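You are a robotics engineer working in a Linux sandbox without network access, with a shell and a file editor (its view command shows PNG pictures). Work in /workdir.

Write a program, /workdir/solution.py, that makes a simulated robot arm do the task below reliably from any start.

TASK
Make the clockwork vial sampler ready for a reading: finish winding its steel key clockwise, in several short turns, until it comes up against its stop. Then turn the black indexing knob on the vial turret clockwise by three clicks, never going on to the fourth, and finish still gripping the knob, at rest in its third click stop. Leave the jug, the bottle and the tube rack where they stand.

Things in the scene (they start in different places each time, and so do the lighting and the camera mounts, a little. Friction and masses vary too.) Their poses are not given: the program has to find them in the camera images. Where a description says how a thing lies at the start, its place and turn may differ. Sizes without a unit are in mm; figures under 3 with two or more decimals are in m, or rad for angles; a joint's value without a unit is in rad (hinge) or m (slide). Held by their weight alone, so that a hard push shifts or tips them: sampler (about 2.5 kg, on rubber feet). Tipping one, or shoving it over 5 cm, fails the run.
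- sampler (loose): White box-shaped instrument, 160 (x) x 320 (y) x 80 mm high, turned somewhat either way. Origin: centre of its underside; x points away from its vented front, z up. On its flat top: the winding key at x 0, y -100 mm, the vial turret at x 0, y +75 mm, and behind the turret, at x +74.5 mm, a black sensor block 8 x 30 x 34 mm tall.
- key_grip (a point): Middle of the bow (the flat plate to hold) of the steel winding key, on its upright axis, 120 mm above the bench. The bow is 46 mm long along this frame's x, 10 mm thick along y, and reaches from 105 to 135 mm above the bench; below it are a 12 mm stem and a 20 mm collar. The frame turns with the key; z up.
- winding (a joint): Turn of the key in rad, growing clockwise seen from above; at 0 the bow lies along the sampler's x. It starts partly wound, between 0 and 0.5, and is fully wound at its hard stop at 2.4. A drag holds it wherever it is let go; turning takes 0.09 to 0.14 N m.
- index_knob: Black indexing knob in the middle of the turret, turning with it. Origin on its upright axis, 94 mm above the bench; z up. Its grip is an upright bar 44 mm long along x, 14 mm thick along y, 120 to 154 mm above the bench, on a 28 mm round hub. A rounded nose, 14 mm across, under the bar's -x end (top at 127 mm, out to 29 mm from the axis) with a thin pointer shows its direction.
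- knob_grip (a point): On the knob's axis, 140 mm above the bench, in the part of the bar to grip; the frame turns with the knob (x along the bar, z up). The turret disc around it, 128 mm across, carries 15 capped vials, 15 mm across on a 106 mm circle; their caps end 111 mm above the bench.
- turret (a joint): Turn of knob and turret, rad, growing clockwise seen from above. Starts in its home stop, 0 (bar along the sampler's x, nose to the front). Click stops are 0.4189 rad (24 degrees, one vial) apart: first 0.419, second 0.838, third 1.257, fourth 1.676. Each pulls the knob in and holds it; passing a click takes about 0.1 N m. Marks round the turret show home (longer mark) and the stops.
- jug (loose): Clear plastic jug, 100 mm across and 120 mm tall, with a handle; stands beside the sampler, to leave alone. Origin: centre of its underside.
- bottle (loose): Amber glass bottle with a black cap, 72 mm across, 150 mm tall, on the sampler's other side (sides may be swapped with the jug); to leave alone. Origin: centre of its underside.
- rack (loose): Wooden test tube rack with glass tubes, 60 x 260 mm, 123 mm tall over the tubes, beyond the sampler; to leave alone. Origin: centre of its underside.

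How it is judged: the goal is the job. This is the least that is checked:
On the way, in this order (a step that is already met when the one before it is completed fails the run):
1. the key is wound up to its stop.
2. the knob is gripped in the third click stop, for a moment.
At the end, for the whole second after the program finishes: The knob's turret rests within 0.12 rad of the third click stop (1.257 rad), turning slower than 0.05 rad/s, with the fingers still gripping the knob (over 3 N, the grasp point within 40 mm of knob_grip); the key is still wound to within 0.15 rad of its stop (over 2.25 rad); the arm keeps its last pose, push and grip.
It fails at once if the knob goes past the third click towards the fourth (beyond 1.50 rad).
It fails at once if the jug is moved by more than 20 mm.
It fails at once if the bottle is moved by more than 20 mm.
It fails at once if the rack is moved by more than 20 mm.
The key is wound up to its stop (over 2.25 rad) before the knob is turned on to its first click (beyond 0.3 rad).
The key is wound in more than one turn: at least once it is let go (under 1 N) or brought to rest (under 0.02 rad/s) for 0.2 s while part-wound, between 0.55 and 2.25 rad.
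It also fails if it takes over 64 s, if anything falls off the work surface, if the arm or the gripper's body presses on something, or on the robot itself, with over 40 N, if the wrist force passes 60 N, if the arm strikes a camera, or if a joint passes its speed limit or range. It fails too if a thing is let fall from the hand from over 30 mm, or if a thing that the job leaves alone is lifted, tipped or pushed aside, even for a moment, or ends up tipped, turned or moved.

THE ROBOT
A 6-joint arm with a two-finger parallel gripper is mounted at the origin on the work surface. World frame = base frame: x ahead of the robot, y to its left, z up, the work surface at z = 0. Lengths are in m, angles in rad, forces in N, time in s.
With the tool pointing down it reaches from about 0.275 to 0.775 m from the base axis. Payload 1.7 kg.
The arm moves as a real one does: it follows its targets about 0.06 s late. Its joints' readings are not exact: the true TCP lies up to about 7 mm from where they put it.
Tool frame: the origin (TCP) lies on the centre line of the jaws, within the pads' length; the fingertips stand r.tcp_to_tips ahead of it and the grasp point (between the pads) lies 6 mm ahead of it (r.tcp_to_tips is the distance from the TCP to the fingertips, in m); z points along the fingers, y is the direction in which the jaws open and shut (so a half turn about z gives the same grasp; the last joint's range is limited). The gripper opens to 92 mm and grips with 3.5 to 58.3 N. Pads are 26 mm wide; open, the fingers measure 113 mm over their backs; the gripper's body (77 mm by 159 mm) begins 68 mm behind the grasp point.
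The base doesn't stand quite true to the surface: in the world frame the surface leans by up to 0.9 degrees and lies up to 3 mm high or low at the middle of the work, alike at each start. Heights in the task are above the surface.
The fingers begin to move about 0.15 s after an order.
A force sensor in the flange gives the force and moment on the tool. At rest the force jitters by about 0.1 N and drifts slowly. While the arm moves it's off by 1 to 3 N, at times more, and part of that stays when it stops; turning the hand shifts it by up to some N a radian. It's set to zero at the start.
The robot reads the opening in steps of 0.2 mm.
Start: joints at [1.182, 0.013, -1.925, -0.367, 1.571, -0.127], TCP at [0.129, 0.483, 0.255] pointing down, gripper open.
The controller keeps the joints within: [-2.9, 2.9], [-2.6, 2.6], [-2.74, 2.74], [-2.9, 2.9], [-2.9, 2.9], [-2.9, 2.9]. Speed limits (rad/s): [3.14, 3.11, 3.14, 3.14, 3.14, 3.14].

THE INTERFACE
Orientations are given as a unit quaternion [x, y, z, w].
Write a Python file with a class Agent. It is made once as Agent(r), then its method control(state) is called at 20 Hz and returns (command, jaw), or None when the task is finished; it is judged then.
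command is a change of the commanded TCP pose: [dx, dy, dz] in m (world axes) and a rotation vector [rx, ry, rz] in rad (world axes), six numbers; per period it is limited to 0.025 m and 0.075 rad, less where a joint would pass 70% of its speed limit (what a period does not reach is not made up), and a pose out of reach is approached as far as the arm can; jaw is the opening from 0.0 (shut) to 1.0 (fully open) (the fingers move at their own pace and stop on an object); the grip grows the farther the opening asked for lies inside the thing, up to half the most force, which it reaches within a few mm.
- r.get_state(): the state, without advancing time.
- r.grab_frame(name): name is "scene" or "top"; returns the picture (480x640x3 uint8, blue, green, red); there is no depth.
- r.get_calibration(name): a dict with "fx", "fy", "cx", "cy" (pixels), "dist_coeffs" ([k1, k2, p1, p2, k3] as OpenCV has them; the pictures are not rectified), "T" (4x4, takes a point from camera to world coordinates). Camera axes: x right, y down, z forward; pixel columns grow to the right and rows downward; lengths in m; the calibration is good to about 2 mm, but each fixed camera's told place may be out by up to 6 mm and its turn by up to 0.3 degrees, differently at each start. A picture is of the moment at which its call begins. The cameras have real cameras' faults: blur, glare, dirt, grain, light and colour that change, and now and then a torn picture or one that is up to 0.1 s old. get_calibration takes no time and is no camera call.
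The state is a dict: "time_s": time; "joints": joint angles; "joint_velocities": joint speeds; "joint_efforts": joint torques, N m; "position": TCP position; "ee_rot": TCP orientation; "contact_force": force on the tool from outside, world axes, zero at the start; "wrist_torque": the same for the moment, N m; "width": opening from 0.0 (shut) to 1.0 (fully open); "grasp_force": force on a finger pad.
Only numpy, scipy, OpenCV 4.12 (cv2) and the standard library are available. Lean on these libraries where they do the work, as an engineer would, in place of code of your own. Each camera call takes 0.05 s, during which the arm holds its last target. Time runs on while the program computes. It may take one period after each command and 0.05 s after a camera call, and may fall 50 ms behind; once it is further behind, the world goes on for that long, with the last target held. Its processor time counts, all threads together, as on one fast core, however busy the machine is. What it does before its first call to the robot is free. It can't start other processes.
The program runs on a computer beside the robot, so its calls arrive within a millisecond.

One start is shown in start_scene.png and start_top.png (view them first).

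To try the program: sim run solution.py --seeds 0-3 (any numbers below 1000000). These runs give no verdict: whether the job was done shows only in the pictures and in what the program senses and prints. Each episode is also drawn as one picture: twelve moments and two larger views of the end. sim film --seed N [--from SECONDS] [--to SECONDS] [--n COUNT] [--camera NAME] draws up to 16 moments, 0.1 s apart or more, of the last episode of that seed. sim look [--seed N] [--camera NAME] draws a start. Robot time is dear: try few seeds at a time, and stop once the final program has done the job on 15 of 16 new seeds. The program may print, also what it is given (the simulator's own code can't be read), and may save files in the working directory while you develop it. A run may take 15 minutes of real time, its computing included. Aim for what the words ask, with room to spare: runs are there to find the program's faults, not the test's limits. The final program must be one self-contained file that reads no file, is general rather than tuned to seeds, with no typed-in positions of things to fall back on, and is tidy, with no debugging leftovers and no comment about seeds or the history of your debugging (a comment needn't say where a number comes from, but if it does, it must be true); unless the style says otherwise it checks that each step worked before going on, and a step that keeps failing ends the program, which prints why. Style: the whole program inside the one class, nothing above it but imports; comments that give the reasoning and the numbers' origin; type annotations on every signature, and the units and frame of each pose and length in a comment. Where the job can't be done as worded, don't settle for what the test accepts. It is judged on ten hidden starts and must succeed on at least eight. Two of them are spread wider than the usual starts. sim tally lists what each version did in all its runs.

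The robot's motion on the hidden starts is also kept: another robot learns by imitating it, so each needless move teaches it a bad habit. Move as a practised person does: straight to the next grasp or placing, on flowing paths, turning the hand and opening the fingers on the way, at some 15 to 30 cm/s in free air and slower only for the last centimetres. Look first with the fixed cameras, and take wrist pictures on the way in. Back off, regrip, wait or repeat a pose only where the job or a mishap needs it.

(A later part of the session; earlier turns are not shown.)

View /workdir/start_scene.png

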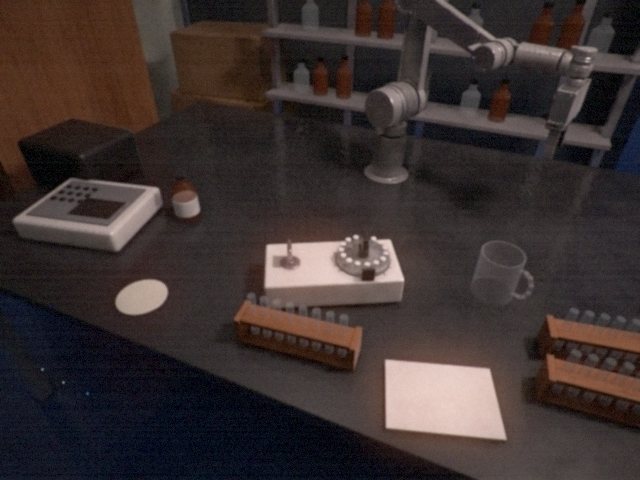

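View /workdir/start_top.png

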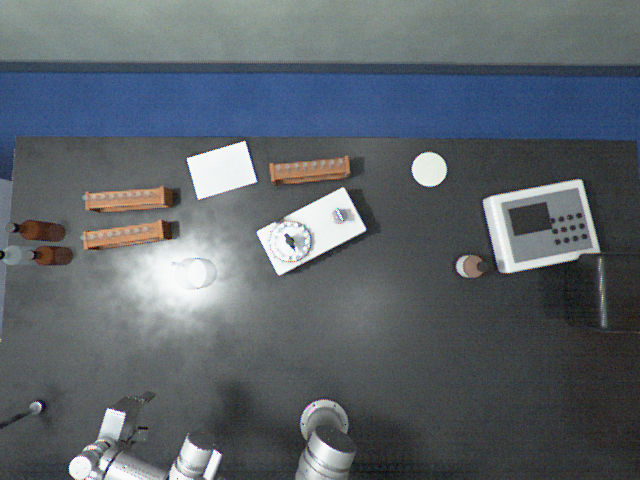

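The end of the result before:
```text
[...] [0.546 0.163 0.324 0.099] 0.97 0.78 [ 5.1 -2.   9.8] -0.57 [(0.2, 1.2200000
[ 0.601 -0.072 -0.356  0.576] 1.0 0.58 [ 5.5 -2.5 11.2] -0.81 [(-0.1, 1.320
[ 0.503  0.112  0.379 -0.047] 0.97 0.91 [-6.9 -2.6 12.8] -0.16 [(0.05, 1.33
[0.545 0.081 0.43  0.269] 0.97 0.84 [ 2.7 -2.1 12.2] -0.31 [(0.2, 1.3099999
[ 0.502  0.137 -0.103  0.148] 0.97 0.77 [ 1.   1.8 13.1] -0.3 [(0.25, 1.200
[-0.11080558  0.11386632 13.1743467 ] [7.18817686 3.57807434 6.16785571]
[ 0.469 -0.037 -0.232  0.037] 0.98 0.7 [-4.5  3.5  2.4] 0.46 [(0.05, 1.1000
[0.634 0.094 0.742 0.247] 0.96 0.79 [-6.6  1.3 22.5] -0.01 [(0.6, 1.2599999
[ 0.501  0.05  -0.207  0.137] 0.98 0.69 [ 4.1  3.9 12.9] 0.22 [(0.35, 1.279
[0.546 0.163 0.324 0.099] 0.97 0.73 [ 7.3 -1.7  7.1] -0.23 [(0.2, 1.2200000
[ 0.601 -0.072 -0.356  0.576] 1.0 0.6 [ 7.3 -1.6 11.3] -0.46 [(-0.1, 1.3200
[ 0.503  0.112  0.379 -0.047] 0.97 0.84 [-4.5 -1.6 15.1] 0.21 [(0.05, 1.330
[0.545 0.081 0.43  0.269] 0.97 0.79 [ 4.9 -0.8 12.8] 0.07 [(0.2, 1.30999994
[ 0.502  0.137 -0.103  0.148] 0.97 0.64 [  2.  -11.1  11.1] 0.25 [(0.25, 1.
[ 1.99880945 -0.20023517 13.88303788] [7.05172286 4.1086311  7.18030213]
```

```bash
cd /workdir; cat > solution.py <<'E'
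from collections.abc import Generator
from typing import Any

import cv2
import numpy as np
from scipy.ndimage import map_coordinates
from scipy.optimize import least_squares
from scipy.spatial.transform import Rotation


class Agent:
    Step = tuple[np.ndarray, float]
    Steps = Generator[Step, None, None]
    View = tuple[dict, np.ndarray]

    class Failure(Exception):
        """A step did not work."""

    DT = 0.05
    OPENING = 0.092
    GRASP_AHEAD = 0.006

    BODY = (0.080, 0.160, 0.012, 0.080)
    BOW = (0.023, 0.005, 0.105, 0.135)
    KEY = np.array([0.0, -0.100, 0.123])
    KNOB = np.array([0.0, 0.075, 0.142])
    KEY_THICK = 0.010
    KNOB_THICK = 0.014
    KEY_STOP = 2.4
    CLICK = 0.4189

    def __init__(self, r: Any) -> None:
        self.r = r
        self.state = r.get_state()
        self.position = np.array(self.state["position"])
        self.rotation = Rotation.from_quat(self.state["ee_rot"])
        self.yaw = self.rotation.as_euler("xyz")[2]
        self.gap = self.OPENING
        self.force_zero = np.zeros(3)
        self.torque_zero = 0.0
        self.job = self.do_job()

    def control(self, state: dict) -> Step | None:
        self.state = state
        try:
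            return next(self.job, None)
        except self.Failure as failure:
            print(f"Stopped: {failure}")
            return None

    # ---- seeing
    @staticmethod
    def place(pose: np.ndarray, points: np.ndarray) -> np.ndarray:
        c, s = np.cos(pose[2]), np.sin(pose[2])
        return points @ np.array([[c, s, 0], [-s, c, 0], [0, 0, 1]]) + [pose[0], pose[1], 0]

    @staticmethod
    def project(cal: dict, points: np.ndarray) -> np.ndarray:
        local = (points - cal["T"][:3, 3]) @ cal["T"][:3, :3]
        x, y = local[..., 0] / local[..., 2], local[..., 1] / local[..., 2]
        k1, k2, p1, p2, k3 = cal["dist_coeffs"]
        r2 = x * x + y * y
        radial = 1 + r2 * (k1 + r2 * (k2 + r2 * k3))
        u = x * radial + 2 * p1 * x * y + p2 * (r2 + 2 * x * x)
        v = y * radial + 2 * p2 * x * y + p1 * (r2 + 2 * y * y)
        return np.stack([cal["fx"] * u + cal["cx"], cal["fy"] * v + cal["cy"]], -1)

    @staticmethod
    def contrast(image: np.ndarray, pixels: np.ndarray, normals: np.ndarray) -> np.ndarray:
        ahead, behind = (
            map_coordinates(image, np.moveaxis(pixels + side * normals, -1, 0)[::-1], order=1, mode="nearest")
            for side in (0.7, -0.7))
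        return ahead - behind

    def look(self, name: str) -> View:
        frames = [cv2.cvtColor(self.r.grab_frame(name), cv2.COLOR_BGR2GRAY) for _ in range(3)]
        a, b, c = frames
        median = np.maximum(np.minimum(a, b), np.minimum(np.maximum(a, b), c))
        return self.r.get_calibration(name), median.astype(np.float32)

    def box_edges(self, cal: dict, pose: np.ndarray, box: tuple, spacing: float) -> tuple[np.ndarray, np.ndarray, np.ndarray]:
        hx, hy, low, high = box
        eye = self.place(np.array([0, 0, -pose[2]]), cal["T"][:3, 3] - [pose[0], pose[1], 0])
        corners = [(hx, hy), (-hx, hy), (-hx, -hy), (hx, -hy)]
        seen = [eye[1] > hy, eye[0] < -hx, eye[1] < -hy, eye[0] > hx]
        edges = []
        for i in range(4):
            a, b = corners[i], corners[(i + 1) % 4]
            edges.append((np.array([[*a, high], [*b, high]]), not seen[i]))
            if seen[i]:
                edges.append((np.array([[*a, low], [*b, low]]), True))
            if seen[i] != seen[i - 1]:
                edges.append((np.array([[*a, low], [*a, high]]), True))
        middle = self.project(cal, np.array([pose[0], pose[1], (low + high) / 2]))
        points, normals, outline = [], [], []
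        for ends, on_outline in edges:
            u, v = self.project(cal, self.place(pose, ends))
            length = np.linalg.norm(v - u)
            count = max(1, int(length / spacing))
            normal = np.array([v[1] - u[1], u[0] - v[0]]) / length
            points.append(ends[0] + (np.arange(count)[:, None] + 0.5) / count * (ends[1] - ends[0]))
            normals += [normal * np.sign(normal @ (middle - u))] * count
            outline += [on_outline] * count
        return np.vstack(points), np.array(normals), np.array(outline)

    def search_sampler(self, views: list[View]) -> np.ndarray:
        cell, half = 0.005, 36
        hx, hy, _, top = self.BODY
        xs, ys = np.arange(0.1, 1.0, cell), np.arange(-0.6, 0.6, cell)
        plane = np.stack(np.broadcast_arrays(xs[:, None], ys[None], top), -1)
        field = np.zeros((len(xs), len(ys), 2), np.float32)
        for cal, image in views:
            flat = cv2.remap(image, self.project(cal, plane).astype(np.float32), None, cv2.INTER_LINEAR,
                             borderMode=cv2.BORDER_REPLICATE)
            slope = np.stack(np.gradient(cv2.GaussianBlur(flat, (0, 0), 1.2)), -1)
            size = np.linalg.norm(slope, axis=-1)
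            field += slope / (size + 0.7 * cv2.blur(size, (25, 25)) + 0.2)[..., None]
        points, normals = [], []
        for side in (1, -1):
            for y in np.arange(-hy + 0.01, hy, 0.01):
                points.append((side * hx, y, 0))
                normals.append((-side, 0, 0))
            for x in np.arange(-hx + 0.01, hx, 0.01):
                points.append((x, side * hy, 0))
                normals.append((0, -side, 0))
        found = []
        for yaw in np.radians(np.arange(-80, 81, 4)):
            turn = np.array([0, 0, yaw])
            i, j, _ = np.rint(self.place(turn, np.array(points)) / cell).astype(int).T + half
            template = np.zeros((2 * half + 1, 2 * half + 1, 2), np.float32)
            template[i, j] = self.place(turn, np.array(normals))[:, :2] / len(points)
            _, score, _, (j, i) = cv2.minMaxLoc(cv2.matchTemplate(field, template, cv2.TM_CCORR))
            found.append((score, xs[i + half], ys[j + half], yaw))
        return np.array(max(found)[1:])

    def fit_sampler(self, view: View, pose: np.ndarray) -> tuple[np.ndarray, float]:
        cal, image = view
        image = cv2.GaussianBlur(image, (0, 0), 0.8)
        guess = np.append(pose, 0.0)
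        for reach in (6, 3, 2):
            points, normals, outline = self.box_edges(cal, guess, self.BODY, 2.5)
            points, normals = points[outline], normals[outline]
            pixels = self.project(cal, self.place(guess, points)) - guess[3] * normals
            offsets = np.arange(-reach, reach + 0.1, 0.2)
            rise = self.contrast(image, pixels[:, None] + offsets[:, None] * normals[:, None], normals[:, None])
            peak, height = rise.argmax(1), rise.max(1)
            good = (peak > 0) & (peak < len(offsets) - 1) & (height > 0.25 * np.median(height))
            if good.sum() < 10:
                return pose, 0.0
            hits = pixels + offsets[peak, None] * normals

            def misfit(x: np.ndarray) -> np.ndarray:
                return (((self.project(cal, self.place(x, points)) - hits) * normals).sum(1) - x[3])[good]

            fit = least_squares(misfit, guess, loss="cauchy", f_scale=0.4, x_scale=[0.003, 0.003, 0.03, 1])
            guess = fit.x
        return guess[:3], (np.abs(fit.fun) < 0.7).sum() / len(points)

    def bow_scores(self, view: View, pose: np.ndarray, windings: np.ndarray) -> np.ndarray:
        cal, image = view
        x, y, _ = self.place(pose, self.KEY)
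        shifts = np.mgrid[-1:1:5j, -1:1:5j].reshape(2, -1).T[:, None]
        scores = []
        for winding in windings:
            bow = np.array([x, y, pose[2] - winding])
            points, normals, _ = self.box_edges(cal, bow, self.BOW, 0.7)
            pixels = self.project(cal, self.place(bow, points)) + shifts
            scores.append(np.sqrt(np.abs(self.contrast(image, pixels, normals))).mean(1).max())
        return np.array(scores)

    def survey(self) -> tuple[np.ndarray, float]:
        windings = np.linspace(0.0, 0.5, 11)
        for _ in range(3):
            views = [self.look("top"), self.look("scene")]
            rough = self.search_sampler(views)
            poses, support = map(np.array, zip(*(self.fit_sampler(view, rough) for view in views)))
            weights = np.array([0.7, 0.3]) * (support > [0.7, 0.5])
            if weights.any():
                scores = sum(self.bow_scores(views[i], poses[i], windings) for i in np.flatnonzero(weights))
                return np.average(poses, axis=0, weights=weights), windings[np.argmax(scores)]
        raise self.Failure("the sampler was not found in the pictures")

    # ---- moving
    @staticmethod
    def ease(t: float, duration: float, ramp: float) -> float:
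        ramp = min(ramp, duration / 2)
        t = np.clip(t, 0.0, duration)

        def gathered(x: float) -> float:
            x = np.clip(x, 0.0, ramp)
            return x / 2 - ramp / (2 * np.pi) * np.sin(np.pi * x / ramp)

        cruise = np.clip(t - ramp, 0.0, duration - 2 * ramp)
        return (gathered(t) + cruise + ramp / 2 - gathered(duration - t)) / (duration - ramp)

    def step(self, position: np.ndarray, yaw: float) -> Step:
        rotation = Rotation.from_euler("xyz", [np.pi, 0.0, yaw])
        command = np.concatenate([position - self.position, (rotation * self.rotation.inv()).as_rotvec()])
        self.position, self.rotation, self.yaw = position, rotation, yaw
        return command, self.gap / self.OPENING

    def force(self) -> np.ndarray:
        return self.state["contact_force"] - self.force_zero

    def torque(self) -> float:
        return self.state["wrist_torque"][2] - self.torque_zero

    def tare(self) -> None:
        self.force_zero = np.array(self.state["contact_force"])
        self.torque_zero = self.state["wrist_torque"][2]

    def travel(self, goal: np.ndarray, yaw: float, gap: float) -> Steps:
        start, start_yaw, start_gap = self.position, self.yaw, self.gap
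        clear = 0.200
        rise = max(clear - start[2], 0.0)
        lead = 0.35 if rise else 0.0
        across = 0.6 + max(np.linalg.norm((goal - start)[:2]) / 0.28, abs(yaw - start_yaw) / 1.35)
        down = 1.0
        total = lead + across - 0.45 + down
        for t in np.arange(self.DT, total + self.DT, self.DT):
            share = self.ease(t - lead, across, 0.6)
            position = start + share * (goal - start)
            position[2] = (start[2] + rise * self.ease(t, 0.7, 0.3) + share * (clear - start[2] - rise)
                           + (goal[2] - clear) * self.ease(t - total + down, down, 0.5))
            self.gap = start_gap + share * (gap - start_gap)
            yield self.step(position, start_yaw + share * (yaw - start_yaw))

    def give(self, gain: float = 0.00003) -> np.ndarray:
        return self.position + gain * self.force() * [1, 1, 1]

    def hold(self, n):
        for _ in range(n): yield self.step(self.give(), self.yaw)

    def grip(self, thick):
        for _ in range(3): yield self.step(self.position, self.yaw)
        self.tare()
        while self.gap > 0:
            self.gap = max(0, self.gap - (0.003 if self.gap > thick+0.02 else 0.001))
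            yield self.step(self.give(), self.yaw)
        yield from self.hold(10)

    def turn(self, angle, T, limit=9):
        y0=self.yaw
        for t in np.arange(self.DT, T + self.DT/2, self.DT):
            if self.torque()>limit: break
            yield self.step(self.give(), y0-angle*self.ease(t,T,.3))

    def do_job(self) -> Steps:
        pose, w = self.survey()
        print(pose,w)
        self.pose=pose
        key=self.place(pose,self.KEY)+[0,0,.006]
        self.ph='travel'
        yield from self.travel(key,pose[2]-w,.055)
        self.ph='grip'
        yield from self.grip(.01)
        self.ph='probe'
        c,s=np.cos(self.yaw),np.sin(self.yaw)
        for d in ([c,s,0],[-s,c,0]):
            for sg in (1,-1):
                yield self.step(self.position+sg*.0005*np.array(d),self.yaw)
                for _ in range(6): yield self.step(self.position,self.yaw)
        a=(2.3-w)/3
        for i in range(3):
            self.ph='turn'
            yield from self.turn(a,1.2)
            self.ph='rest'
            yield from self.hold(8)
        self.ph='stop'
        yield from self.turn(.3,1.8,.35)
        yield from self.hold(5)
        print('stop at',pose[2]-self.yaw, self.position-key)
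        self.ph='open'
        self.gap=.045
        for _ in range(12): yield self.step(self.position,self.yaw)
        self.ph='travel'
        yield from self.travel(self.place(pose,self.KNOB)+[0,0,.006]+(self.position-key)*[1,1,0],pose[2],.045)
        self.ph='grip'
        yield from self.grip(.014)
        self.ph='knob'
        yield from self.turn(1.257,3)
        yield from self.hold(15)
E
cat > mk.py <<'E'
import sys
src=open('solution.py').read()
src+='''
import pickle,time,sys
_A=Agent
class Agent(_A):
    ph=''
    def __init__(s,r):
        s.log=[];s.fn=f'logs/{time.time_ns()}.pkl'
        super().__init__(r)
    def survey(s):
        p,w=super().survey(); s.sv=(p.copy(),w); print(s.fn,'survey',p.round(4),w)
        %s
        return p,w
    def control(s,st):
        o=super().control(st)
        g=s.job;names=[]
        while g is not None and hasattr(g,'gi_code'): names.append(g.gi_code.co_name);g=g.gi_yieldfrom
        s.log.append(dict(st,cp=s.position.copy(),cy=s.yaw,gap=s.gap,F=s.force(),M=s.torque(),ph='/'.join(names[1:])))
        if o is None or len(s.log)%%40==0: pickle.dump((getattr(s,'sv',None),s.log),open(s.fn,'wb'))
        return o
'''%(sys.argv[1] if len(sys.argv)>1 else '')
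open('dev.py','w').write(src)
E
cat > plot.py <<'E'
import pickle,glob,sys,numpy as np,cv2
from scipy.spatial.transform import Rotation as R
n=int(sys.argv[1]);cols=[]
for f in sorted(glob.glob('logs/*.pkl'))[-n:]:
    sv,L=pickle.load(open(f,'rb'));g=lambda k:np.array([l[k] for l in L]);t=g('time_s')
    yaw=np.unwrap(R.from_quat(g('ee_rot')).as_euler('xyz')[:,2])
    P=[('F',g('F'),-20,20),('Mz raw/tared',np.c_[g('wrist_torque')[:,2],g('M')],-.3,.5),('grasp N/width mm/gap',np.c_[g('grasp_force'),g('width')*92,g('gap')*1e3],0,60),('turn',np.c_[sv[0][2]-yaw,g('joints')[:,5]],-3,3),('pos-cmd mm',(g('position')-g('cp'))*1e3,-3,3)]
    W=1900//min(n,2);H=180 if n>2 else 260;rows=[]
    for nm,y,lo,hi in P[:4 if n>2 else 5]:
        im=np.full((H,W,3),255,np.uint8);X=(t/t[-1]*(W-1))
        for s in range(int(t[-1])+1): cv2.line(im,(int(s/t[-1]*W),0),(int(s/t[-1]*W),H),(225,)*3);cv2.putText(im,str(s),(int(s/t[-1]*W),H-3),0,.35,0)
        for v in np.linspace(lo,hi,9): yy=int((hi-v)/(hi-lo)*(H-1));cv2.line(im,(0,yy),(W,yy),(215,)*3);cv2.putText(im,f'{v:.2g}',(0,yy),0,.35,0)
        for k in range(y.shape[1]): cv2.polylines(im,[np.c_[X,(hi-y[:,k])/(hi-lo)*(H-1)].astype(np.int32)],False,[(0,0,255),(0,150,0),(255,0,0)][k],1,16)
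        cv2.putText(im,nm+' '+f[-10:-4],(40,14),0,.5,0);im[-1]=0;rows.append(im)
    cols.append(np.vstack(rows))
if n>2:
    if n%2: cols.append(cols[0]*0)
    cv2.imwrite('plot.png',np.vstack([np.hstack(cols[i:i+2]) for i in range(0,len(cols),2)]))
else: cv2.imwrite('plot.png',np.hstack(cols))
E
mkdir -p logs; python3 mk.py; sim run dev.py --seeds 0-1; python3 plot.py 2; ls pics
```

View /workdir/plot.png

```text
seed 0: ran (25.71 s, 0.16 s of it while the program computed)
  peaks (forces smoothed over 0.04 s; joint_speed as a share of its limit): {'wrist_N': 14.33, 'joint_speed': 0.36}
  printed:
    logs/1799214513810402848.pkl survey [ 0.424  -0.1169 -0.3738] 0.4
    [ 0.42402024 -0.11693522 -0.37378745] 0.4
    stop at 2.4699999999999998 [-0.01528391 -0.00197677  0.00052792]
seed 1: ran (25.65 s, 0.15 s of it while the program computed)
  peaks (forces smoothed over 0.04 s; joint_speed as a share of its limit): {'wrist_N': 12.27, 'joint_speed': 0.38}
  printed:
    logs/1799214513810441238.pkl survey [0.5856 0.0088 0.1626] 0.15000000000000002
    [0.5856234  0.00879428 0.16262516] 0.15000000000000002
    stop at 2.45 [-0.00100245 -0.00098469 -0.00075819]
seed 0 drawn, picture: /workdir/pics/film_18_0.png
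seed 1 drawn, picture: /workdir/pics/film_18_1.png
2 run
film_18_0.png
film_18_1.png
```

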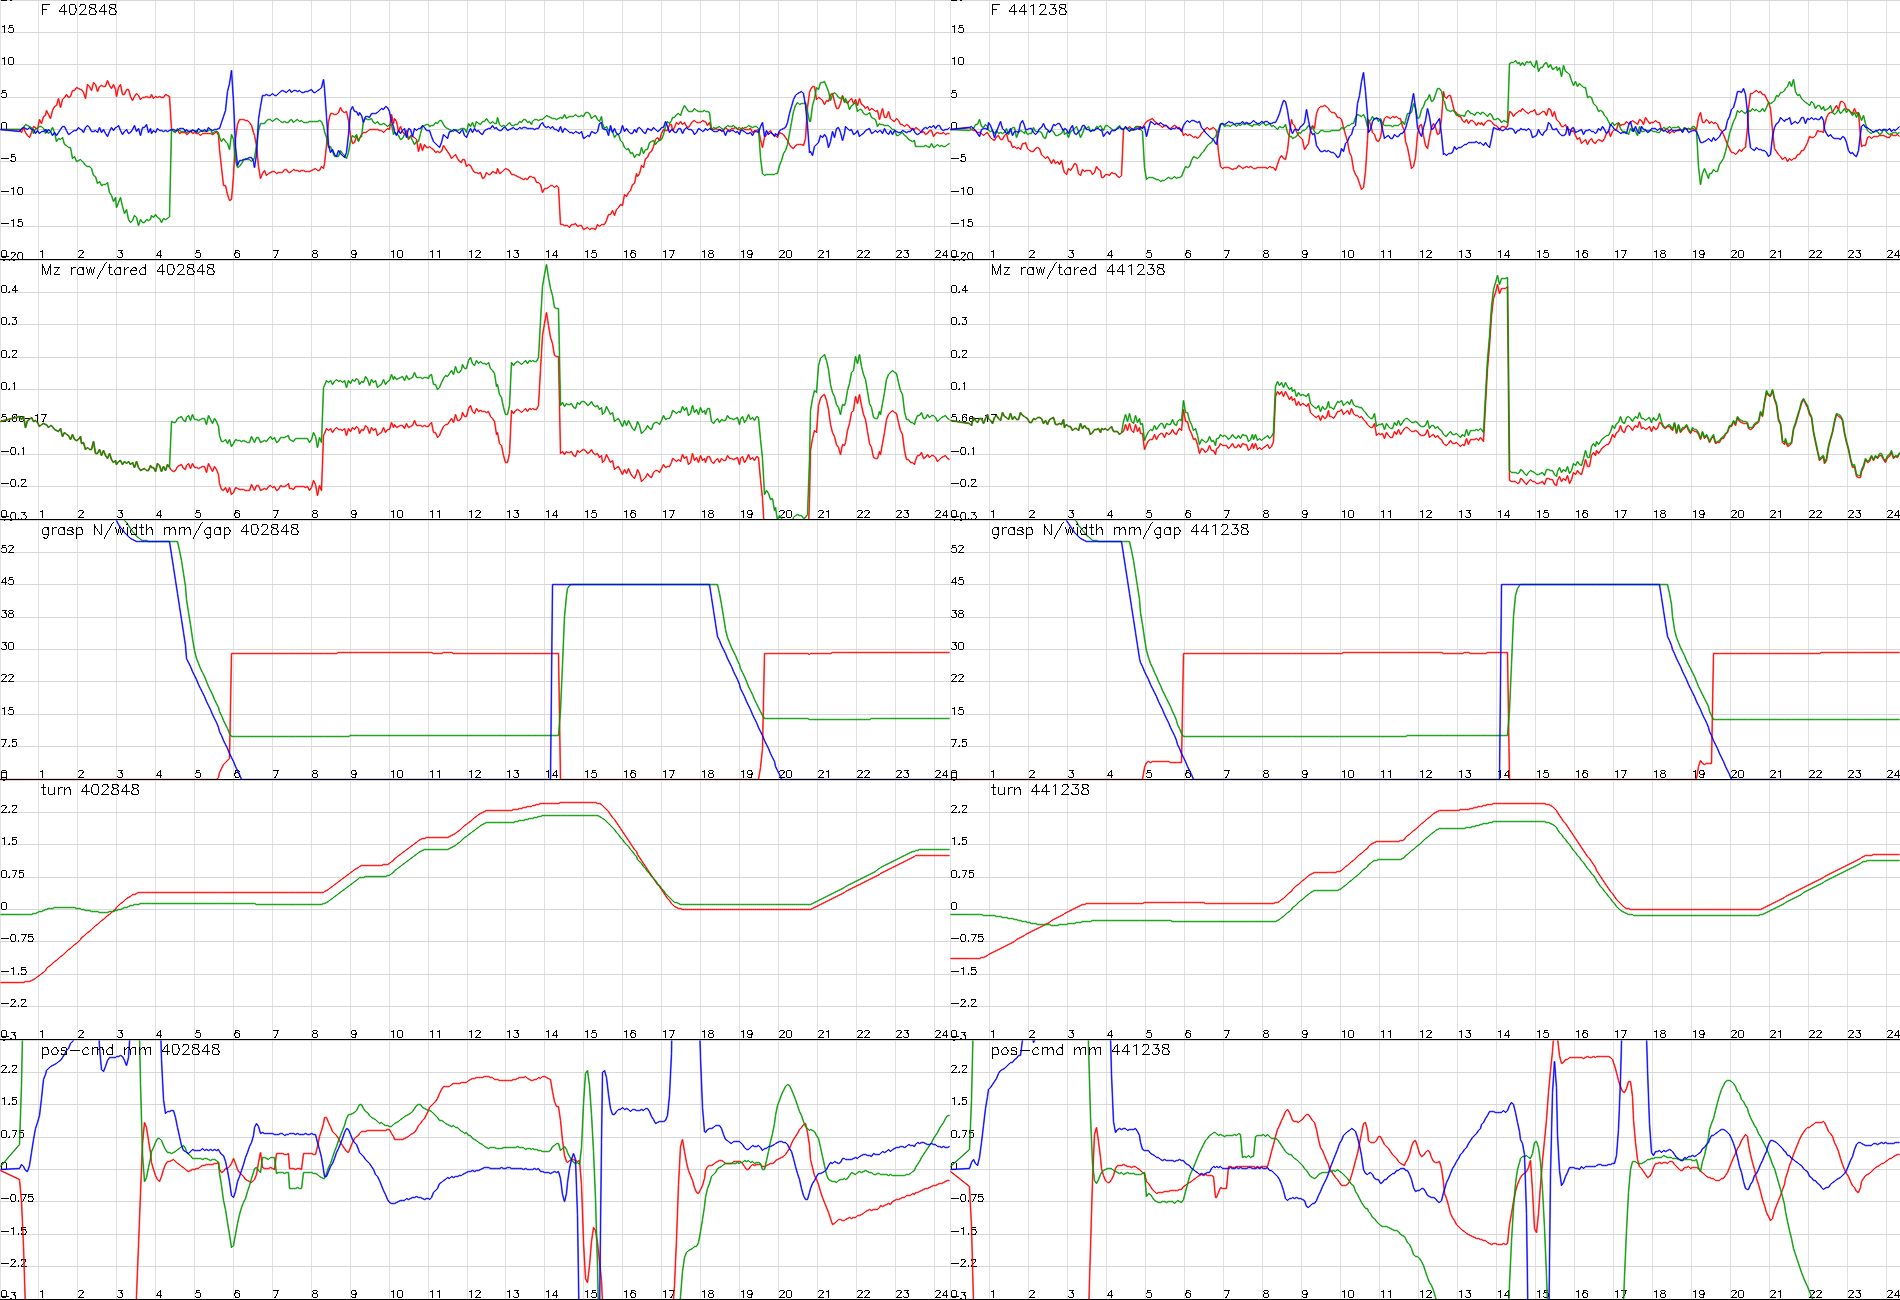

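View /workdir/pics/film_18_0.png

```bash
cd /workdir; cat > an.py <<'E'
import pickle,glob,sys,numpy as np
from scipy.spatial.transform import Rotation as R
np.set_printoptions(precision=2,suppress=True,linewidth=200)
f=sorted(glob.glob('logs/*.pkl'))[int(sys.argv[1])];a,b=map(float,sys.argv[2:4]);k=int(sys.argv[4]) if len(sys.argv)>4 else 1
sv,L=pickle.load(open(f,'rb'));L=[l for l in L if a<=l['time_s']<=b][::k];p0=L[0]['cp']
for l in L:
    print(f"{l['time_s']:.2f}",l['ph'][-12:],'cmd',(l['cp']-p0)*1e3,'pos',(l['position']-p0)*1e3,'F',l['F'],'T',l['wrist_torque'],f"M {l['M']:.3f} w {l['width']*92:.1f} g {l['grasp_force']:.1f} turn {sv[0][2]-l['cy']:.3f} {sv[0][2]-R.from_quat(l['ee_rot']).as_euler('xyz')[2]:.3f} q6d {l['joint_velocities'][5]:.3f}")
E
python3 an.py 1 4.8 7; python3 an.py 1 13.3 14.4;  python3 an.py 0 19.2 21.2 2; sim tally
```

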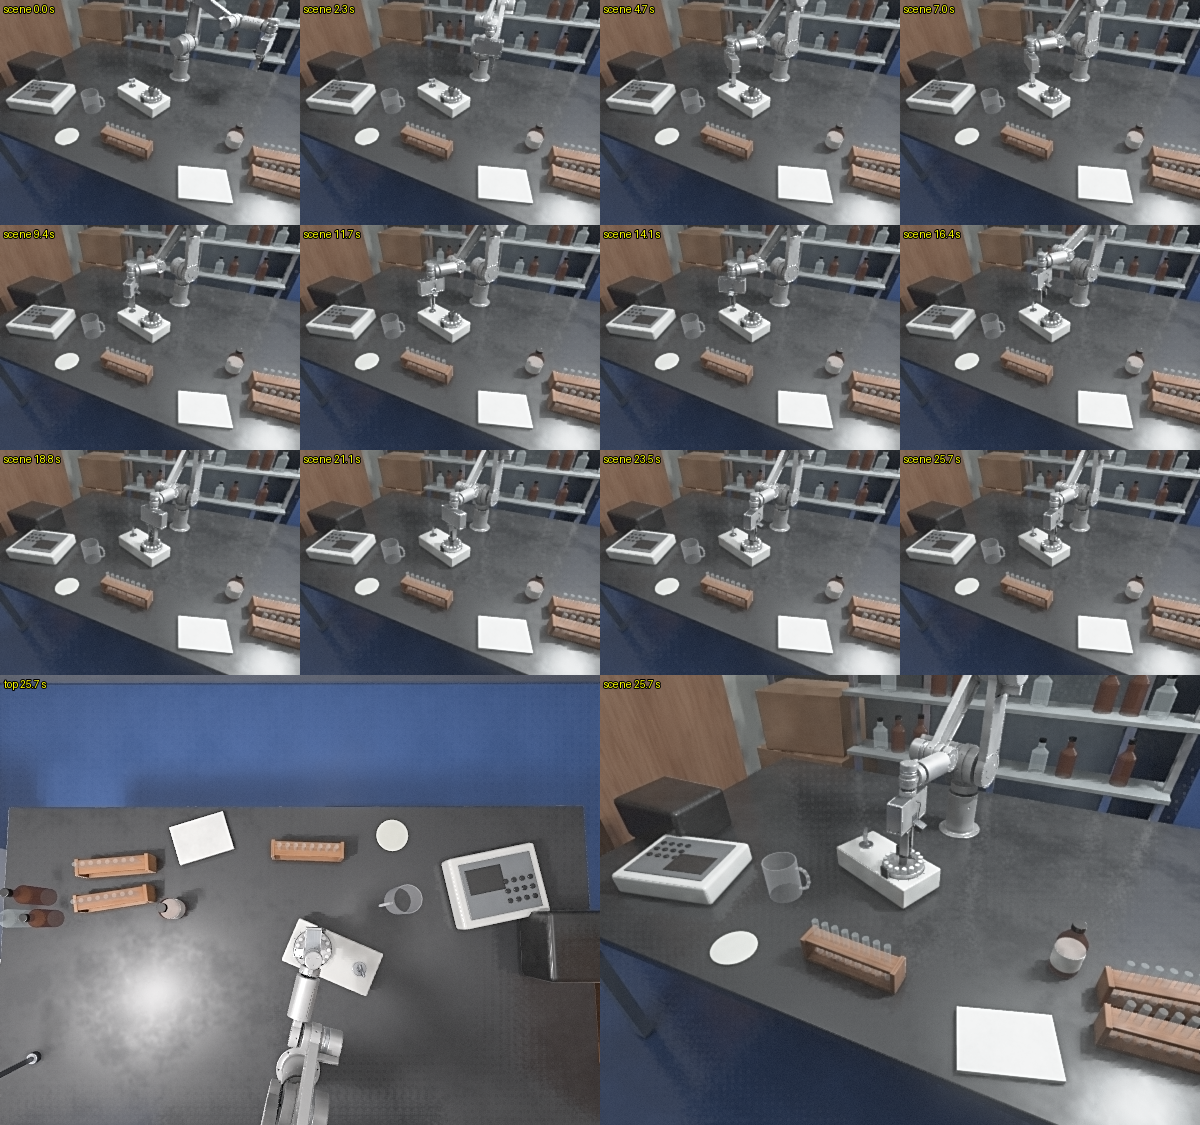

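```text
4.80 grip cmd [0. 0. 0.] pos [ 0.03 -0.11  0.89] F [0.46 0.5  0.08] T [-0.02  0.04 -0.03] M -0.001 w 44.6 g 0.0 turn 0.150 0.150 q6d 0.000
4.85 grip cmd [ 0.02  0.01 -0.  ] pos [ 0.01 -0.1   0.79] F [ 0.53  0.18 -0.01] T [-0.01  0.03 -0.02] M 0.010 w 41.7 g 0.0 turn 0.150 0.150 q6d 0.001
4.90 grip cmd [0.02 0.01 0.01] pos [-0.01 -0.1   0.64] F [0.08 0.01 0.44] T [-0.01  0.02 -0.04] M -0.009 w 38.6 g 0.0 turn 0.150 0.150 q6d 0.000
4.95 grip cmd [ 0.03 -0.    0.02] pos [-0.04 -0.1   0.48] F [ 0.34 -0.29  0.14] T [-0.01  0.01 -0.03] M -0.006 w 35.7 g 0.0 turn 0.150 0.150 q6d -0.000
5.00 grip cmd [ 0.05 -0.18  0.03] pos [-0.05 -0.26  0.46] F [ 0.7  -5.83  0.45] T [-1.   -0.1  -0.08] M -0.056 w 32.7 g 2.6 turn 0.150 0.151 q6d 0.014
5.05 grip cmd [ 0.09 -0.41 -0.  ] pos [-0.19 -1.03  0.44] F [ 1.2  -7.68 -1.05] T [-1.47 -0.14 -0.07] M -0.042 w 29.8 g 3.9 turn 0.150 0.151 q6d 0.000
5.10 grip cmd [ 0.13 -0.63  0.  ] pos [-0.19 -1.19  0.43] F [ 1.32 -7.37  0.08] T [-1.52 -0.15 -0.06] M -0.030 w 28.1 g 4.1 turn 0.150 0.151 q6d -0.000
5.15 grip cmd [ 0.17 -0.85  0.04] pos [-0.23 -1.42  0.4 ] F [ 1.5  -7.42  1.19] T [-1.47 -0.17 -0.05] M -0.025 w 26.7 g 3.9 turn 0.150 0.152 q6d -0.001
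5.20 grip cmd [ 0.22 -1.08  0.07] pos [-0.24 -1.74  0.42] F [ 1.71 -7.48  1.05] T [-1.5  -0.21 -0.05] M -0.026 w 25.7 g 4.0 turn 0.150 0.152 q6d 0.000
5.25 grip cmd [ 0.26 -1.31  0.09] pos [-0.25 -2.02  0.41] F [ 1.18 -7.63  0.7 ] T [-1.5  -0.15 -0.04] M -0.010 w 24.6 g 4.1 turn 0.150 0.153 q6d -0.000
5.30 grip cmd [ 0.29 -1.54  0.12] pos [-0.26 -2.28  0.4 ] F [ 1.1 -7.8  1. ] T [-1.52 -0.09 -0.05] M -0.025 w 23.6 g 4.1 turn 0.150 0.153 q6d -0.000
5.35 grip cmd [ 0.31 -1.77  0.14] pos [-0.22 -2.53  0.42] F [ 0.74 -7.79  0.82] T [-1.54 -0.03 -0.04] M -0.015 w 22.7 g 4.1 turn 0.150 0.154 q6d -0.001
5.40 grip cmd [ 0.33 -2.01  0.18] pos [-0.2  -2.78  0.42] F [ 0.56 -7.97  1.04] T [-1.52 -0.01 -0.03] M -0.006 w 21.7 g 4.1 turn 0.150 0.154 q6d -0.001
5.45 grip cmd [ 0.34 -2.25  0.2 ] pos [-0.19 -3.    0.41] F [ 0.3  -7.86  0.71] T [-1.49  0.01 -0.03] M -0.006 w 20.6 g 4.0 turn 0.150 0.154 q6d -0.008
5.50 grip cmd [ 0.36 -2.48  0.22] pos [-0.16 -3.23  0.45] F [ 0.6  -7.86  0.62] T [-1.49  0.   -0.05] M -0.019 w 19.6 g 4.0 turn 0.150 0.154 q6d -0.007
5.55 grip cmd [ 0.37 -2.71  0.23] pos [-0.14 -3.48  0.45] F [ 0.57 -7.52  0.55] T [-1.48  0.01 -0.03] M -0.005 w 18.6 g 4.0 turn 0.150 0.154 q6d -0.007
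5.60 grip cmd [ 0.38 -2.93  0.24] pos [-0.13 -3.67  0.46] F [ 0.21 -7.38  0.37] T [-1.48  0.01 -0.04] M -0.009 w 17.7 g 3.9 turn 0.150 0.154 q6d -0.007
5.65 grip cmd [ 0.38 -3.16  0.24] pos [-0.11 -3.9   0.45] F [ 0.16 -7.5   0.03] T [-1.48  0.   -0.04] M -0.009 w 16.7 g 3.9 turn 0.150 0.154 q6d -0.007
5.70 grip cmd [ 0.4  -3.38  0.25] pos [-0.09 -4.12  0.47] F [ 0.48 -7.55  0.18] T [-1.47  0.02 -0.02] M 0.006 w 15.6 g 3.9 turn 0.150 0.154 q6d -0.007
5.75 grip cmd [ 0.42 -3.6   0.25] pos [-0.08 -4.38  0.45] F [ 0.58 -7.22  0.17] T [-1.46  0.01 -0.04] M -0.007 w 14.6 g 3.9 turn 0.150 0.154 q6d -0.007
5.80 grip cmd [ 0.43 -3.83  0.26] pos [-0.06 -4.57  0.47] F [ 0.44 -7.56  0.29] T [-1.45 -0.01 -0.04] M -0.012 w 13.6 g 3.9 turn 0.150 0.154 q6d -0.007
5.85 grip cmd [ 0.44 -4.05  0.27] pos [-0.04 -4.76  0.47] F [ 0.28 -7.47  0.12] T [-1.45  0.03 -0.03] M -0.000 w 12.7 g 3.9 turn 0.150 0.154 q6d -0.006
5.90 grip cmd [ 0.45 -4.27  0.27] pos [-0.01 -5.    0.49] F [ 0.26 -7.36  0.13] T [-1.44  0.04 -0.02] M 0.008 w 11.7 g 3.9 turn 0.150 0.154 q6d -0.006
5.95 grip cmd [ 0.45 -4.49  0.26] pos [-0.01 -5.24  0.47] F [ 0.01 -7.19 -0.3 ] T [-1.46  0.03 -0.03] M 0.003 w 10.6 g 3.9 turn 0.150 0.154 q6d -0.006
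6.00 grip cmd [ 0.42 -4.68  0.28] pos [ 0.02 -5.37  0.49] F [-1.   -6.44  0.63] T [-1.04  0.13  0.04] M 0.066 w 9.8 g 29.2 turn 0.150 0.154 q6d -0.007
6.05 grip cmd [ 0.4  -4.85  0.31] pos [ 0.03 -5.36  0.45] F [-0.68 -5.77  1.07] T [-1.02  0.2   0.  ] M 0.029 w 9.8 g 29.2 turn 0.150 0.153 q6d -0.005
6.10 grip cmd [ 0.37 -5.03  0.36] pos [ 0.03 -5.37  0.47] F [-0.94 -5.92  1.41] T [-1.02  0.21  0.  ] M 0.029 w 9.8 g 29.2 turn 0.150 0.153 q6d -0.005
6.15 grip cmd [ 0.34 -5.2   0.39] pos [ 0.04 -5.37  0.48] F [-0.81 -5.78  1.08] T [-0.99  0.2  -0.02] M 0.004 w 9.8 g 29.2 turn 0.150 0.153 q6d -0.005
6.20 grip cmd [ 0.31 -5.35  0.43] pos [ 0.03 -5.4   0.46] F [-0.98 -4.74  1.36] T [-0.81  0.25 -0.04] M -0.009 w 9.8 g 29.2 turn 0.150 0.153 q6d -0.006
6.25 grip cmd [ 0.28 -5.47  0.47] pos [ 0.04 -5.44  0.46] F [-1.16 -4.2   1.41] T [-0.71  0.28 -0.05] M -0.025 w 9.8 g 29.1 turn 0.150 0.153 q6d -0.004
6.30 grip/hold cmd [ 0.24 -5.6   0.51] pos [ 0.05 -5.45  0.47] F [-1.13 -4.26  1.18] T [-0.66  0.3  -0.05] M -0.022 w 9.8 g 29.1 turn 0.150 0.152 q6d -0.013
6.35 grip/hold cmd [ 0.21 -5.73  0.54] pos [ 0.05 -5.45  0.47] F [-1.32 -4.48  1.12] T [-0.69  0.31 -0.07] M -0.041 w 9.8 g 29.1 turn 0.150 0.152 q6d -0.011
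6.40 grip/hold cmd [ 0.17 -5.86  0.57] pos [ 0.03 -5.48  0.46] F [-1.12 -4.09  1.16] T [-0.65  0.24 -0.1 ] M -0.069 w 9.8 g 29.1 turn 0.150 0.152 q6d -0.012
6.45 grip/hold cmd [ 0.15 -5.97  0.58] pos [ 0.03 -5.47  0.48] F [-0.63 -3.77  0.31] T [-0.61  0.16 -0.08] M -0.053 w 9.8 g 29.1 turn 0.150 0.151 q6d -0.010
6.50 grip/hold cmd [ 0.14 -6.07  0.58] pos [ 0.   -5.49  0.46] F [-0.28 -3.44 -0.03] T [-0.55  0.07 -0.09] M -0.057 w 9.8 g 29.1 turn 0.150 0.151 q6d -0.009
6.55 grip/hold cmd [ 0.15 -6.16  0.57] pos [ 0.03 -5.49  0.49] F [ 0.12 -2.92 -0.42] T [-0.5   0.05 -0.09] M -0.065 w 9.8 g 29.1 turn 0.150 0.151 q6d -0.007
6.60 grip/hold cmd [ 0.16 -6.23  0.55] pos [ 0.02 -5.51  0.49] F [ 0.34 -2.42 -0.8 ] T [-0.43  0.01 -0.09] M -0.060 w 9.8 g 29.1 turn 0.150 0.150 q6d -0.006
6.65 grip/hold cmd [ 0.16 -6.3   0.51] pos [ 0.01 -5.52  0.45] F [ 0.06 -2.14 -1.06] T [-0.38  0.   -0.07] M -0.045 w 9.8 g 29.1 turn 0.150 0.150 q6d -0.005
6.70 grip/hold cmd [ 0.16 -6.36  0.47] pos [ 0.03 -5.54  0.5 ] F [ 0.16 -2.03 -1.38] T [-0.32  0.   -0.09] M -0.060 w 9.8 g 29.1 turn 0.150 0.150 q6d -0.005
6.75 grip/hold cmd [ 0.17 -6.4   0.43] pos [ 0.02 -5.54  0.5 ] F [ 0.3  -1.37 -1.53] T [-0.24  0.   -0.09] M -0.059 w 9.8 g 29.1 turn 0.150 0.150 q6d -0.004
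6.80  cmd [ 0.67 -6.39  0.43] pos [ 0.03 -5.53  0.48] F [ 0.07 -1.08 -2.15] T [-0.17  0.01 -0.1 ] M -0.071 w 9.8 g 29.1 turn 0.150 0.150 q6d -0.003
6.85  cmd [ 0.67 -6.39  0.43] pos [ 0.02 -5.56  0.49] F [-0.29 -0.79 -2.38] T [-0.12  0.1  -0.08] M -0.053 w 9.8 g 29.1 turn 0.150 0.150 q6d 0.001
6.90  cmd [ 0.67 -6.39  0.43] pos [ 0.14 -5.6   0.47] F [-3.51 -0.03 -0.65] T [ 0.07  0.73 -0.08] M -0.051 w 9.8 g 29.1 turn 0.150 0.150 q6d -0.000
6.95  cmd [ 0.67 -6.39  0.43] pos [ 0.25 -5.59  0.49] F [-5.67  0.86  0.8 ] T [ 0.19  1.23 -0.07] M -0.039 w 9.8 g 29.1 turn 0.150 0.150 q6d 0.000
7.00  cmd [ 0.67 -6.39  0.43] pos [ 0.24 -5.6   0.45] F [-5.98  0.86  0.96] T [ 0.2   1.27 -0.07] M -0.044 w 9.8 g 29.1 turn 0.150 0.150 q6d -0.001
13.30 turn cmd [0. 0. 0.] pos [-1.5  -3.92  0.6 ] F [ 1.    2.89 -2.02] T [-1.59  0.76 -0.07] M -0.041 w 10.0 g 29.2 turn 2.340 2.326 q6d 0.181
13.35 turn cmd [ 0.04  0.07 -0.06] pos [-1.49 -3.85  0.61] F [ 1.37  2.47 -2.01] T [-1.58  0.78 -0.05] M -0.026 w 10.0 g 29.2 turn 2.350 2.335 q6d 0.195
13.40 turn cmd [ 0.08  0.15 -0.12] pos [-1.47 -3.75  0.62] F [ 1.32  2.51 -2.06] T [-1.46  0.7  -0.06] M -0.027 w 10.0 g 29.2 turn 2.360 2.345 q6d 0.199
13.45 turn cmd [ 0.11  0.21 -0.18] pos [-1.47 -3.66  0.6 ] F [ 1.11  2.13 -2.  ] T [-1.51  0.77 -0.05] M -0.026 w 10.0 g 29.2 turn 2.370 2.355 q6d 0.200
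13.50 turn cmd [ 0.13  0.29 -0.24] pos [-1.45 -3.6   0.6 ] F [ 0.66  2.61 -1.84] T [-1.55  0.8  -0.05] M -0.024 w 10.0 g 29.2 turn 2.380 2.365 q6d 0.199
13.55 turn cmd [ 0.16  0.37 -0.3 ] pos [-1.43 -3.5   0.59] F [ 1.03  2.67 -2.11] T [-1.53  0.83 -0.06] M -0.028 w 10.0 g 29.2 turn 2.390 2.375 q6d 0.200
13.60 turn cmd [ 0.19  0.44 -0.36] pos [-1.42 -3.44  0.59] F [ 0.78  2.34 -1.98] T [-1.53  0.86 -0.05] M -0.019 w 10.0 g 29.2 turn 2.400 2.385 q6d 0.199
13.65 turn cmd [ 0.22  0.52 -0.42] pos [-1.4  -3.36  0.61] F [ 1.14  2.62 -2.15] T [-1.51  0.87 -0.05] M -0.024 w 10.0 g 29.2 turn 2.410 2.395 q6d 0.200
13.70 turn cmd [ 0.24  0.6  -0.5 ] pos [-1.4  -3.28  0.6 ] F [ 0.62  2.58 -2.48] T [-1.52  0.88 -0.06] M -0.034 w 10.0 g 29.2 turn 2.420 2.405 q6d 0.197
13.75 turn cmd [ 0.27  0.67 -0.56] pos [-1.37 -3.21  0.63] F [ 1.08  2.38 -1.99] T [-1.61  0.83  0.05] M 0.081 w 10.0 g 29.2 turn 2.430 2.415 q6d 0.192
13.80 turn cmd [ 0.32  0.73 -0.63] pos [-1.37 -3.13  0.61] F [ 1.46  2.07 -2.41] T [-1.66  0.78  0.16] M 0.192 w 10.0 g 29.2 turn 2.440 2.424 q6d 0.193
13.85 turn cmd [ 0.36  0.8  -0.72] pos [-1.36 -3.05  0.62] F [ 1.38  2.44 -2.83] T [-1.68  0.7   0.24] M 0.265 w 10.0 g 29.2 turn 2.450 2.434 q6d 0.193
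13.90 hold cmd [ 0.39  0.87 -0.76] pos [-1.34 -2.97  0.6 ] F [ 1.21  2.31 -1.45] T [-1.72  0.66  0.33] M 0.356 w 10.0 g 29.3 turn 2.450 2.443 q6d 0.193
13.95 hold cmd [ 0.42  0.92 -0.75] pos [-1.31 -2.94  0.59] F [0.7  1.56 0.25] T [-1.8   0.7   0.38] M 0.408 w 10.0 g 29.3 turn 2.450 2.451 q6d 0.074
14.00 hold cmd [ 0.43  0.97 -0.75] pos [-1.29 -2.94  0.57] F [0.54 1.6  0.11] T [-1.81  0.81  0.4 ] M 0.429 w 10.0 g 29.4 turn 2.450 2.453 q6d 0.018
14.05 hold cmd [ 0.45  1.02 -0.75] pos [-1.28 -2.94  0.57] F [0.49 1.64 0.02] T [-1.85  0.82  0.42] M 0.452 w 10.0 g 29.4 turn 2.450 2.453 q6d 0.005
14.10 hold cmd [ 0.44  1.07 -0.74] pos [-1.29 -2.93  0.57] F [-0.14  1.58  0.13] T [-1.85  0.82  0.4 ] M 0.424 w 10.0 g 29.4 turn 2.450 2.454 q6d 0.002
14.15  cmd [ 0.44  1.07 -0.74] pos [-1.29 -2.91  0.57] F [ 0.44  1.15 -0.09] T [-1.87  0.83  0.41] M 0.442 w 10.0 g 29.4 turn 2.450 2.454 q6d 0.002
14.20  cmd [ 0.44  1.07 -0.74] pos [-1.28 -2.95  0.62] F [ 0.45  1.32 -0.12] T [-1.9   0.83  0.41] M 0.442 w 10.0 g 29.4 turn 2.450 2.454 q6d 0.001
14.25  cmd [ 0.44  1.07 -0.74] pos [-1.29 -2.92  0.59] F [0.27 1.3  0.14] T [-1.9   0.81  0.41] M 0.441 w 10.0 g 29.4 turn 2.450 2.454 q6d 0.001
14.30  cmd [ 0.44  1.07 -0.74] pos [-1.27 -2.94  0.62] F [0.47 1.14 0.05] T [-1.89  0.82  0.42] M 0.445 w 10.0 g 29.4 turn 2.450 2.454 q6d 0.000
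14.35  cmd [ 0.44  1.07 -0.74] pos [-0.83 -1.6   0.74] F [ 2.85 10.12  0.17] T [ 0.06  0.03 -0.18] M -0.151 w 15.9 g 0.0 turn 2.450 2.455 q6d -0.000
14.40  cmd [ 0.44  1.07 -0.74] pos [-0.58 -0.61  0.81] F [ 2.58 10.3   0.2 ] T [ 0.04  0.03 -0.18] M -0.155 w 26.5 g 0.0 turn 2.450 2.454 q6d -0.000
19.21 grip cmd [0. 0. 0.] pos [0.01 0.19 0.46] F [ 0.05  0.31 -0.69] T [-0.38 -0.24 -0.11] M 0.008 w 22.5 g 0.0 turn -0.000 -0.000 q6d 0.000
19.31 grip cmd [ 0.    0.03 -0.03] pos [0.06 0.19 0.47] F [ 0.11  0.41 -0.51] T [-0.4  -0.22 -0.11] M 0.009 w 20.6 g 0.0 turn -0.000 -0.000 q6d -0.000
19.41 grip cmd [-0.01  0.06 -0.07] pos [0.08 0.21 0.46] F [-0.11  0.51 -0.29] T [-0.37 -0.24 -0.12] M 0.005 w 18.4 g 0.0 turn -0.000 -0.000 q6d 0.000
19.51 grip cmd [-0.01  0.08 -0.09] pos [0.1  0.23 0.45] F [ 0.07  0.21 -0.49] T [-0.37 -0.22 -0.11] M 0.013 w 16.5 g 0.0 turn -0.000 -0.000 q6d 0.000
19.61 grip cmd [-0.14 -0.26 -0.05] pos [-0.08 -0.25  0.39] F [-2.77 -6.76  1.14] T [-1.83  0.32 -0.24] M -0.113 w 14.6 g 7.2 turn -0.000 -0.000 q6d 0.002
19.71 grip cmd [-0.21 -0.68 -0.08] pos [-0.11 -0.47  0.41] F [-0.83 -6.9  -0.1 ] T [-1.76 -0.11 -0.33] M -0.211 w 14.0 g 29.0 turn -0.000 -0.000 q6d 0.000
19.81 grip cmd [-0.22 -1.09 -0.12] pos [-0.09 -0.44  0.42] F [-0.14 -6.93 -0.51] T [-1.75 -0.11 -0.36] M -0.241 w 14.0 g 29.0 turn -0.000 -0.000 q6d -0.018
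19.91 grip cmd [-0.28 -1.51 -0.17] pos [-0.11 -0.44  0.41] F [-0.97 -7.01 -1.03] T [-1.75 -0.06 -0.4 ] M -0.275 w 14.0 g 29.0 turn -0.000 -0.001 q6d -0.009
20.01 grip cmd [-0.34 -1.92 -0.22] pos [-0.1  -0.45  0.42] F [-1.2  -6.82 -0.94] T [-1.76 -0.06 -0.43] M -0.303 w 14.0 g 29.0 turn -0.000 -0.002 q6d -0.008
20.11 grip cmd [-0.37 -2.23 -0.22] pos [-0.1  -0.49  0.43] F [-0.59 -4.79  0.08] T [-1.31 -0.05 -0.42] M -0.298 w 14.0 g 29.0 turn -0.000 -0.002 q6d -0.008
20.21 grip/hold cmd [-0.44 -2.44 -0.2 ] pos [-0.08 -0.51  0.42] F [-1.31 -3.3   0.32] T [-1.14  0.03 -0.44] M -0.321 w 14.0 g 29.0 turn -0.000 -0.003 q6d -0.012
20.31 grip/hold cmd [-0.56 -2.53 -0.1 ] pos [-0.06 -0.59  0.39] F [-2.34 -0.55  2.52] T [-0.71  0.18 -0.43] M -0.306 w 14.0 g 29.0 turn -0.000 -0.003 q6d -0.009
20.41 grip/hold cmd [-0.73 -2.41  0.14] pos [-0.03 -0.68  0.4 ] F [-2.98  2.8   4.65] T [-0.13  0.28 -0.42] M -0.295 w 14.0 g 29.0 turn -0.000 -0.003 q6d -0.003
20.51 grip/hold cmd [-0.87 -2.18  0.47] pos [-0.04 -0.69  0.37] F [-2.25  4.15  5.5 ] T [ 0.18  0.25 -0.41] M -0.285 w 14.0 g 29.0 turn -0.000 -0.002 q6d -0.000
20.61 grip/hold cmd [-1.01 -1.94  0.81] pos [-0.04 -0.7   0.37] F [-2.37  4.    5.89] T [ 0.16  0.22 -0.41] M -0.289 w 14.0 g 29.0 turn -0.000 -0.002 q6d -0.000
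20.71 turn cmd [-1.13 -1.69  1.09] pos [-0.06 -0.7   0.4 ] F [-1.34  4.11  3.69] T [ 0.12  0.06 -0.42] M -0.296 w 14.0 g 29.0 turn 0.004 -0.002 q6d 0.000
20.81 turn cmd [-0.85 -1.57  1.  ] pos [-0.31 -0.66  0.47] F [ 5.73  1.25 -3.56] T [-0.37 -1.47 -0.24] M -0.116 w 13.8 g 29.0 turn 0.027 0.002 q6d 0.119
20.91 turn cmd [-0.47 -1.43  0.78] pos [-0.41 -0.52  0.46] F [ 6.63  3.65 -4.09] T [ 0.07 -1.56 -0.05] M 0.072 w 13.8 g 29.1 turn 0.070 0.025 q6d 0.343
21.01 turn cmd [-0.13 -1.09  0.63] pos [-0.36 -0.29  0.46] F [ 4.59  6.55 -2.25] T [ 0.55 -1.19 -0.03] M 0.092 w 13.8 g 29.1 turn 0.116 0.067 q6d 0.447
21.11 turn cmd [ 0.16 -0.68  0.54] pos [-0.34 -0.18  0.45] F [ 4.76  7.22 -0.97] T [ 0.74 -1.05  0.07] M 0.196 w 13.8 g 29.1 turn 0.163 0.114 q6d 0.468
version 1, probe.py: 2 runs, on seeds 0-1; peak wrist force 0 N, highest fall 0 mm, largest shift of a thing to be left alone 0 mm
version 2, probe.py: 14 runs, on seeds 2-15; peak wrist force 0 N, highest fall 0 mm, largest shift of a thing to be left alone 0 mm
version 3, dev.py: 2 runs, on seeds 0-1; peak wrist force 14 N, highest fall 0 mm, largest shift of a thing to be left alone 0 mm
The program as it stands hasn't run.
```

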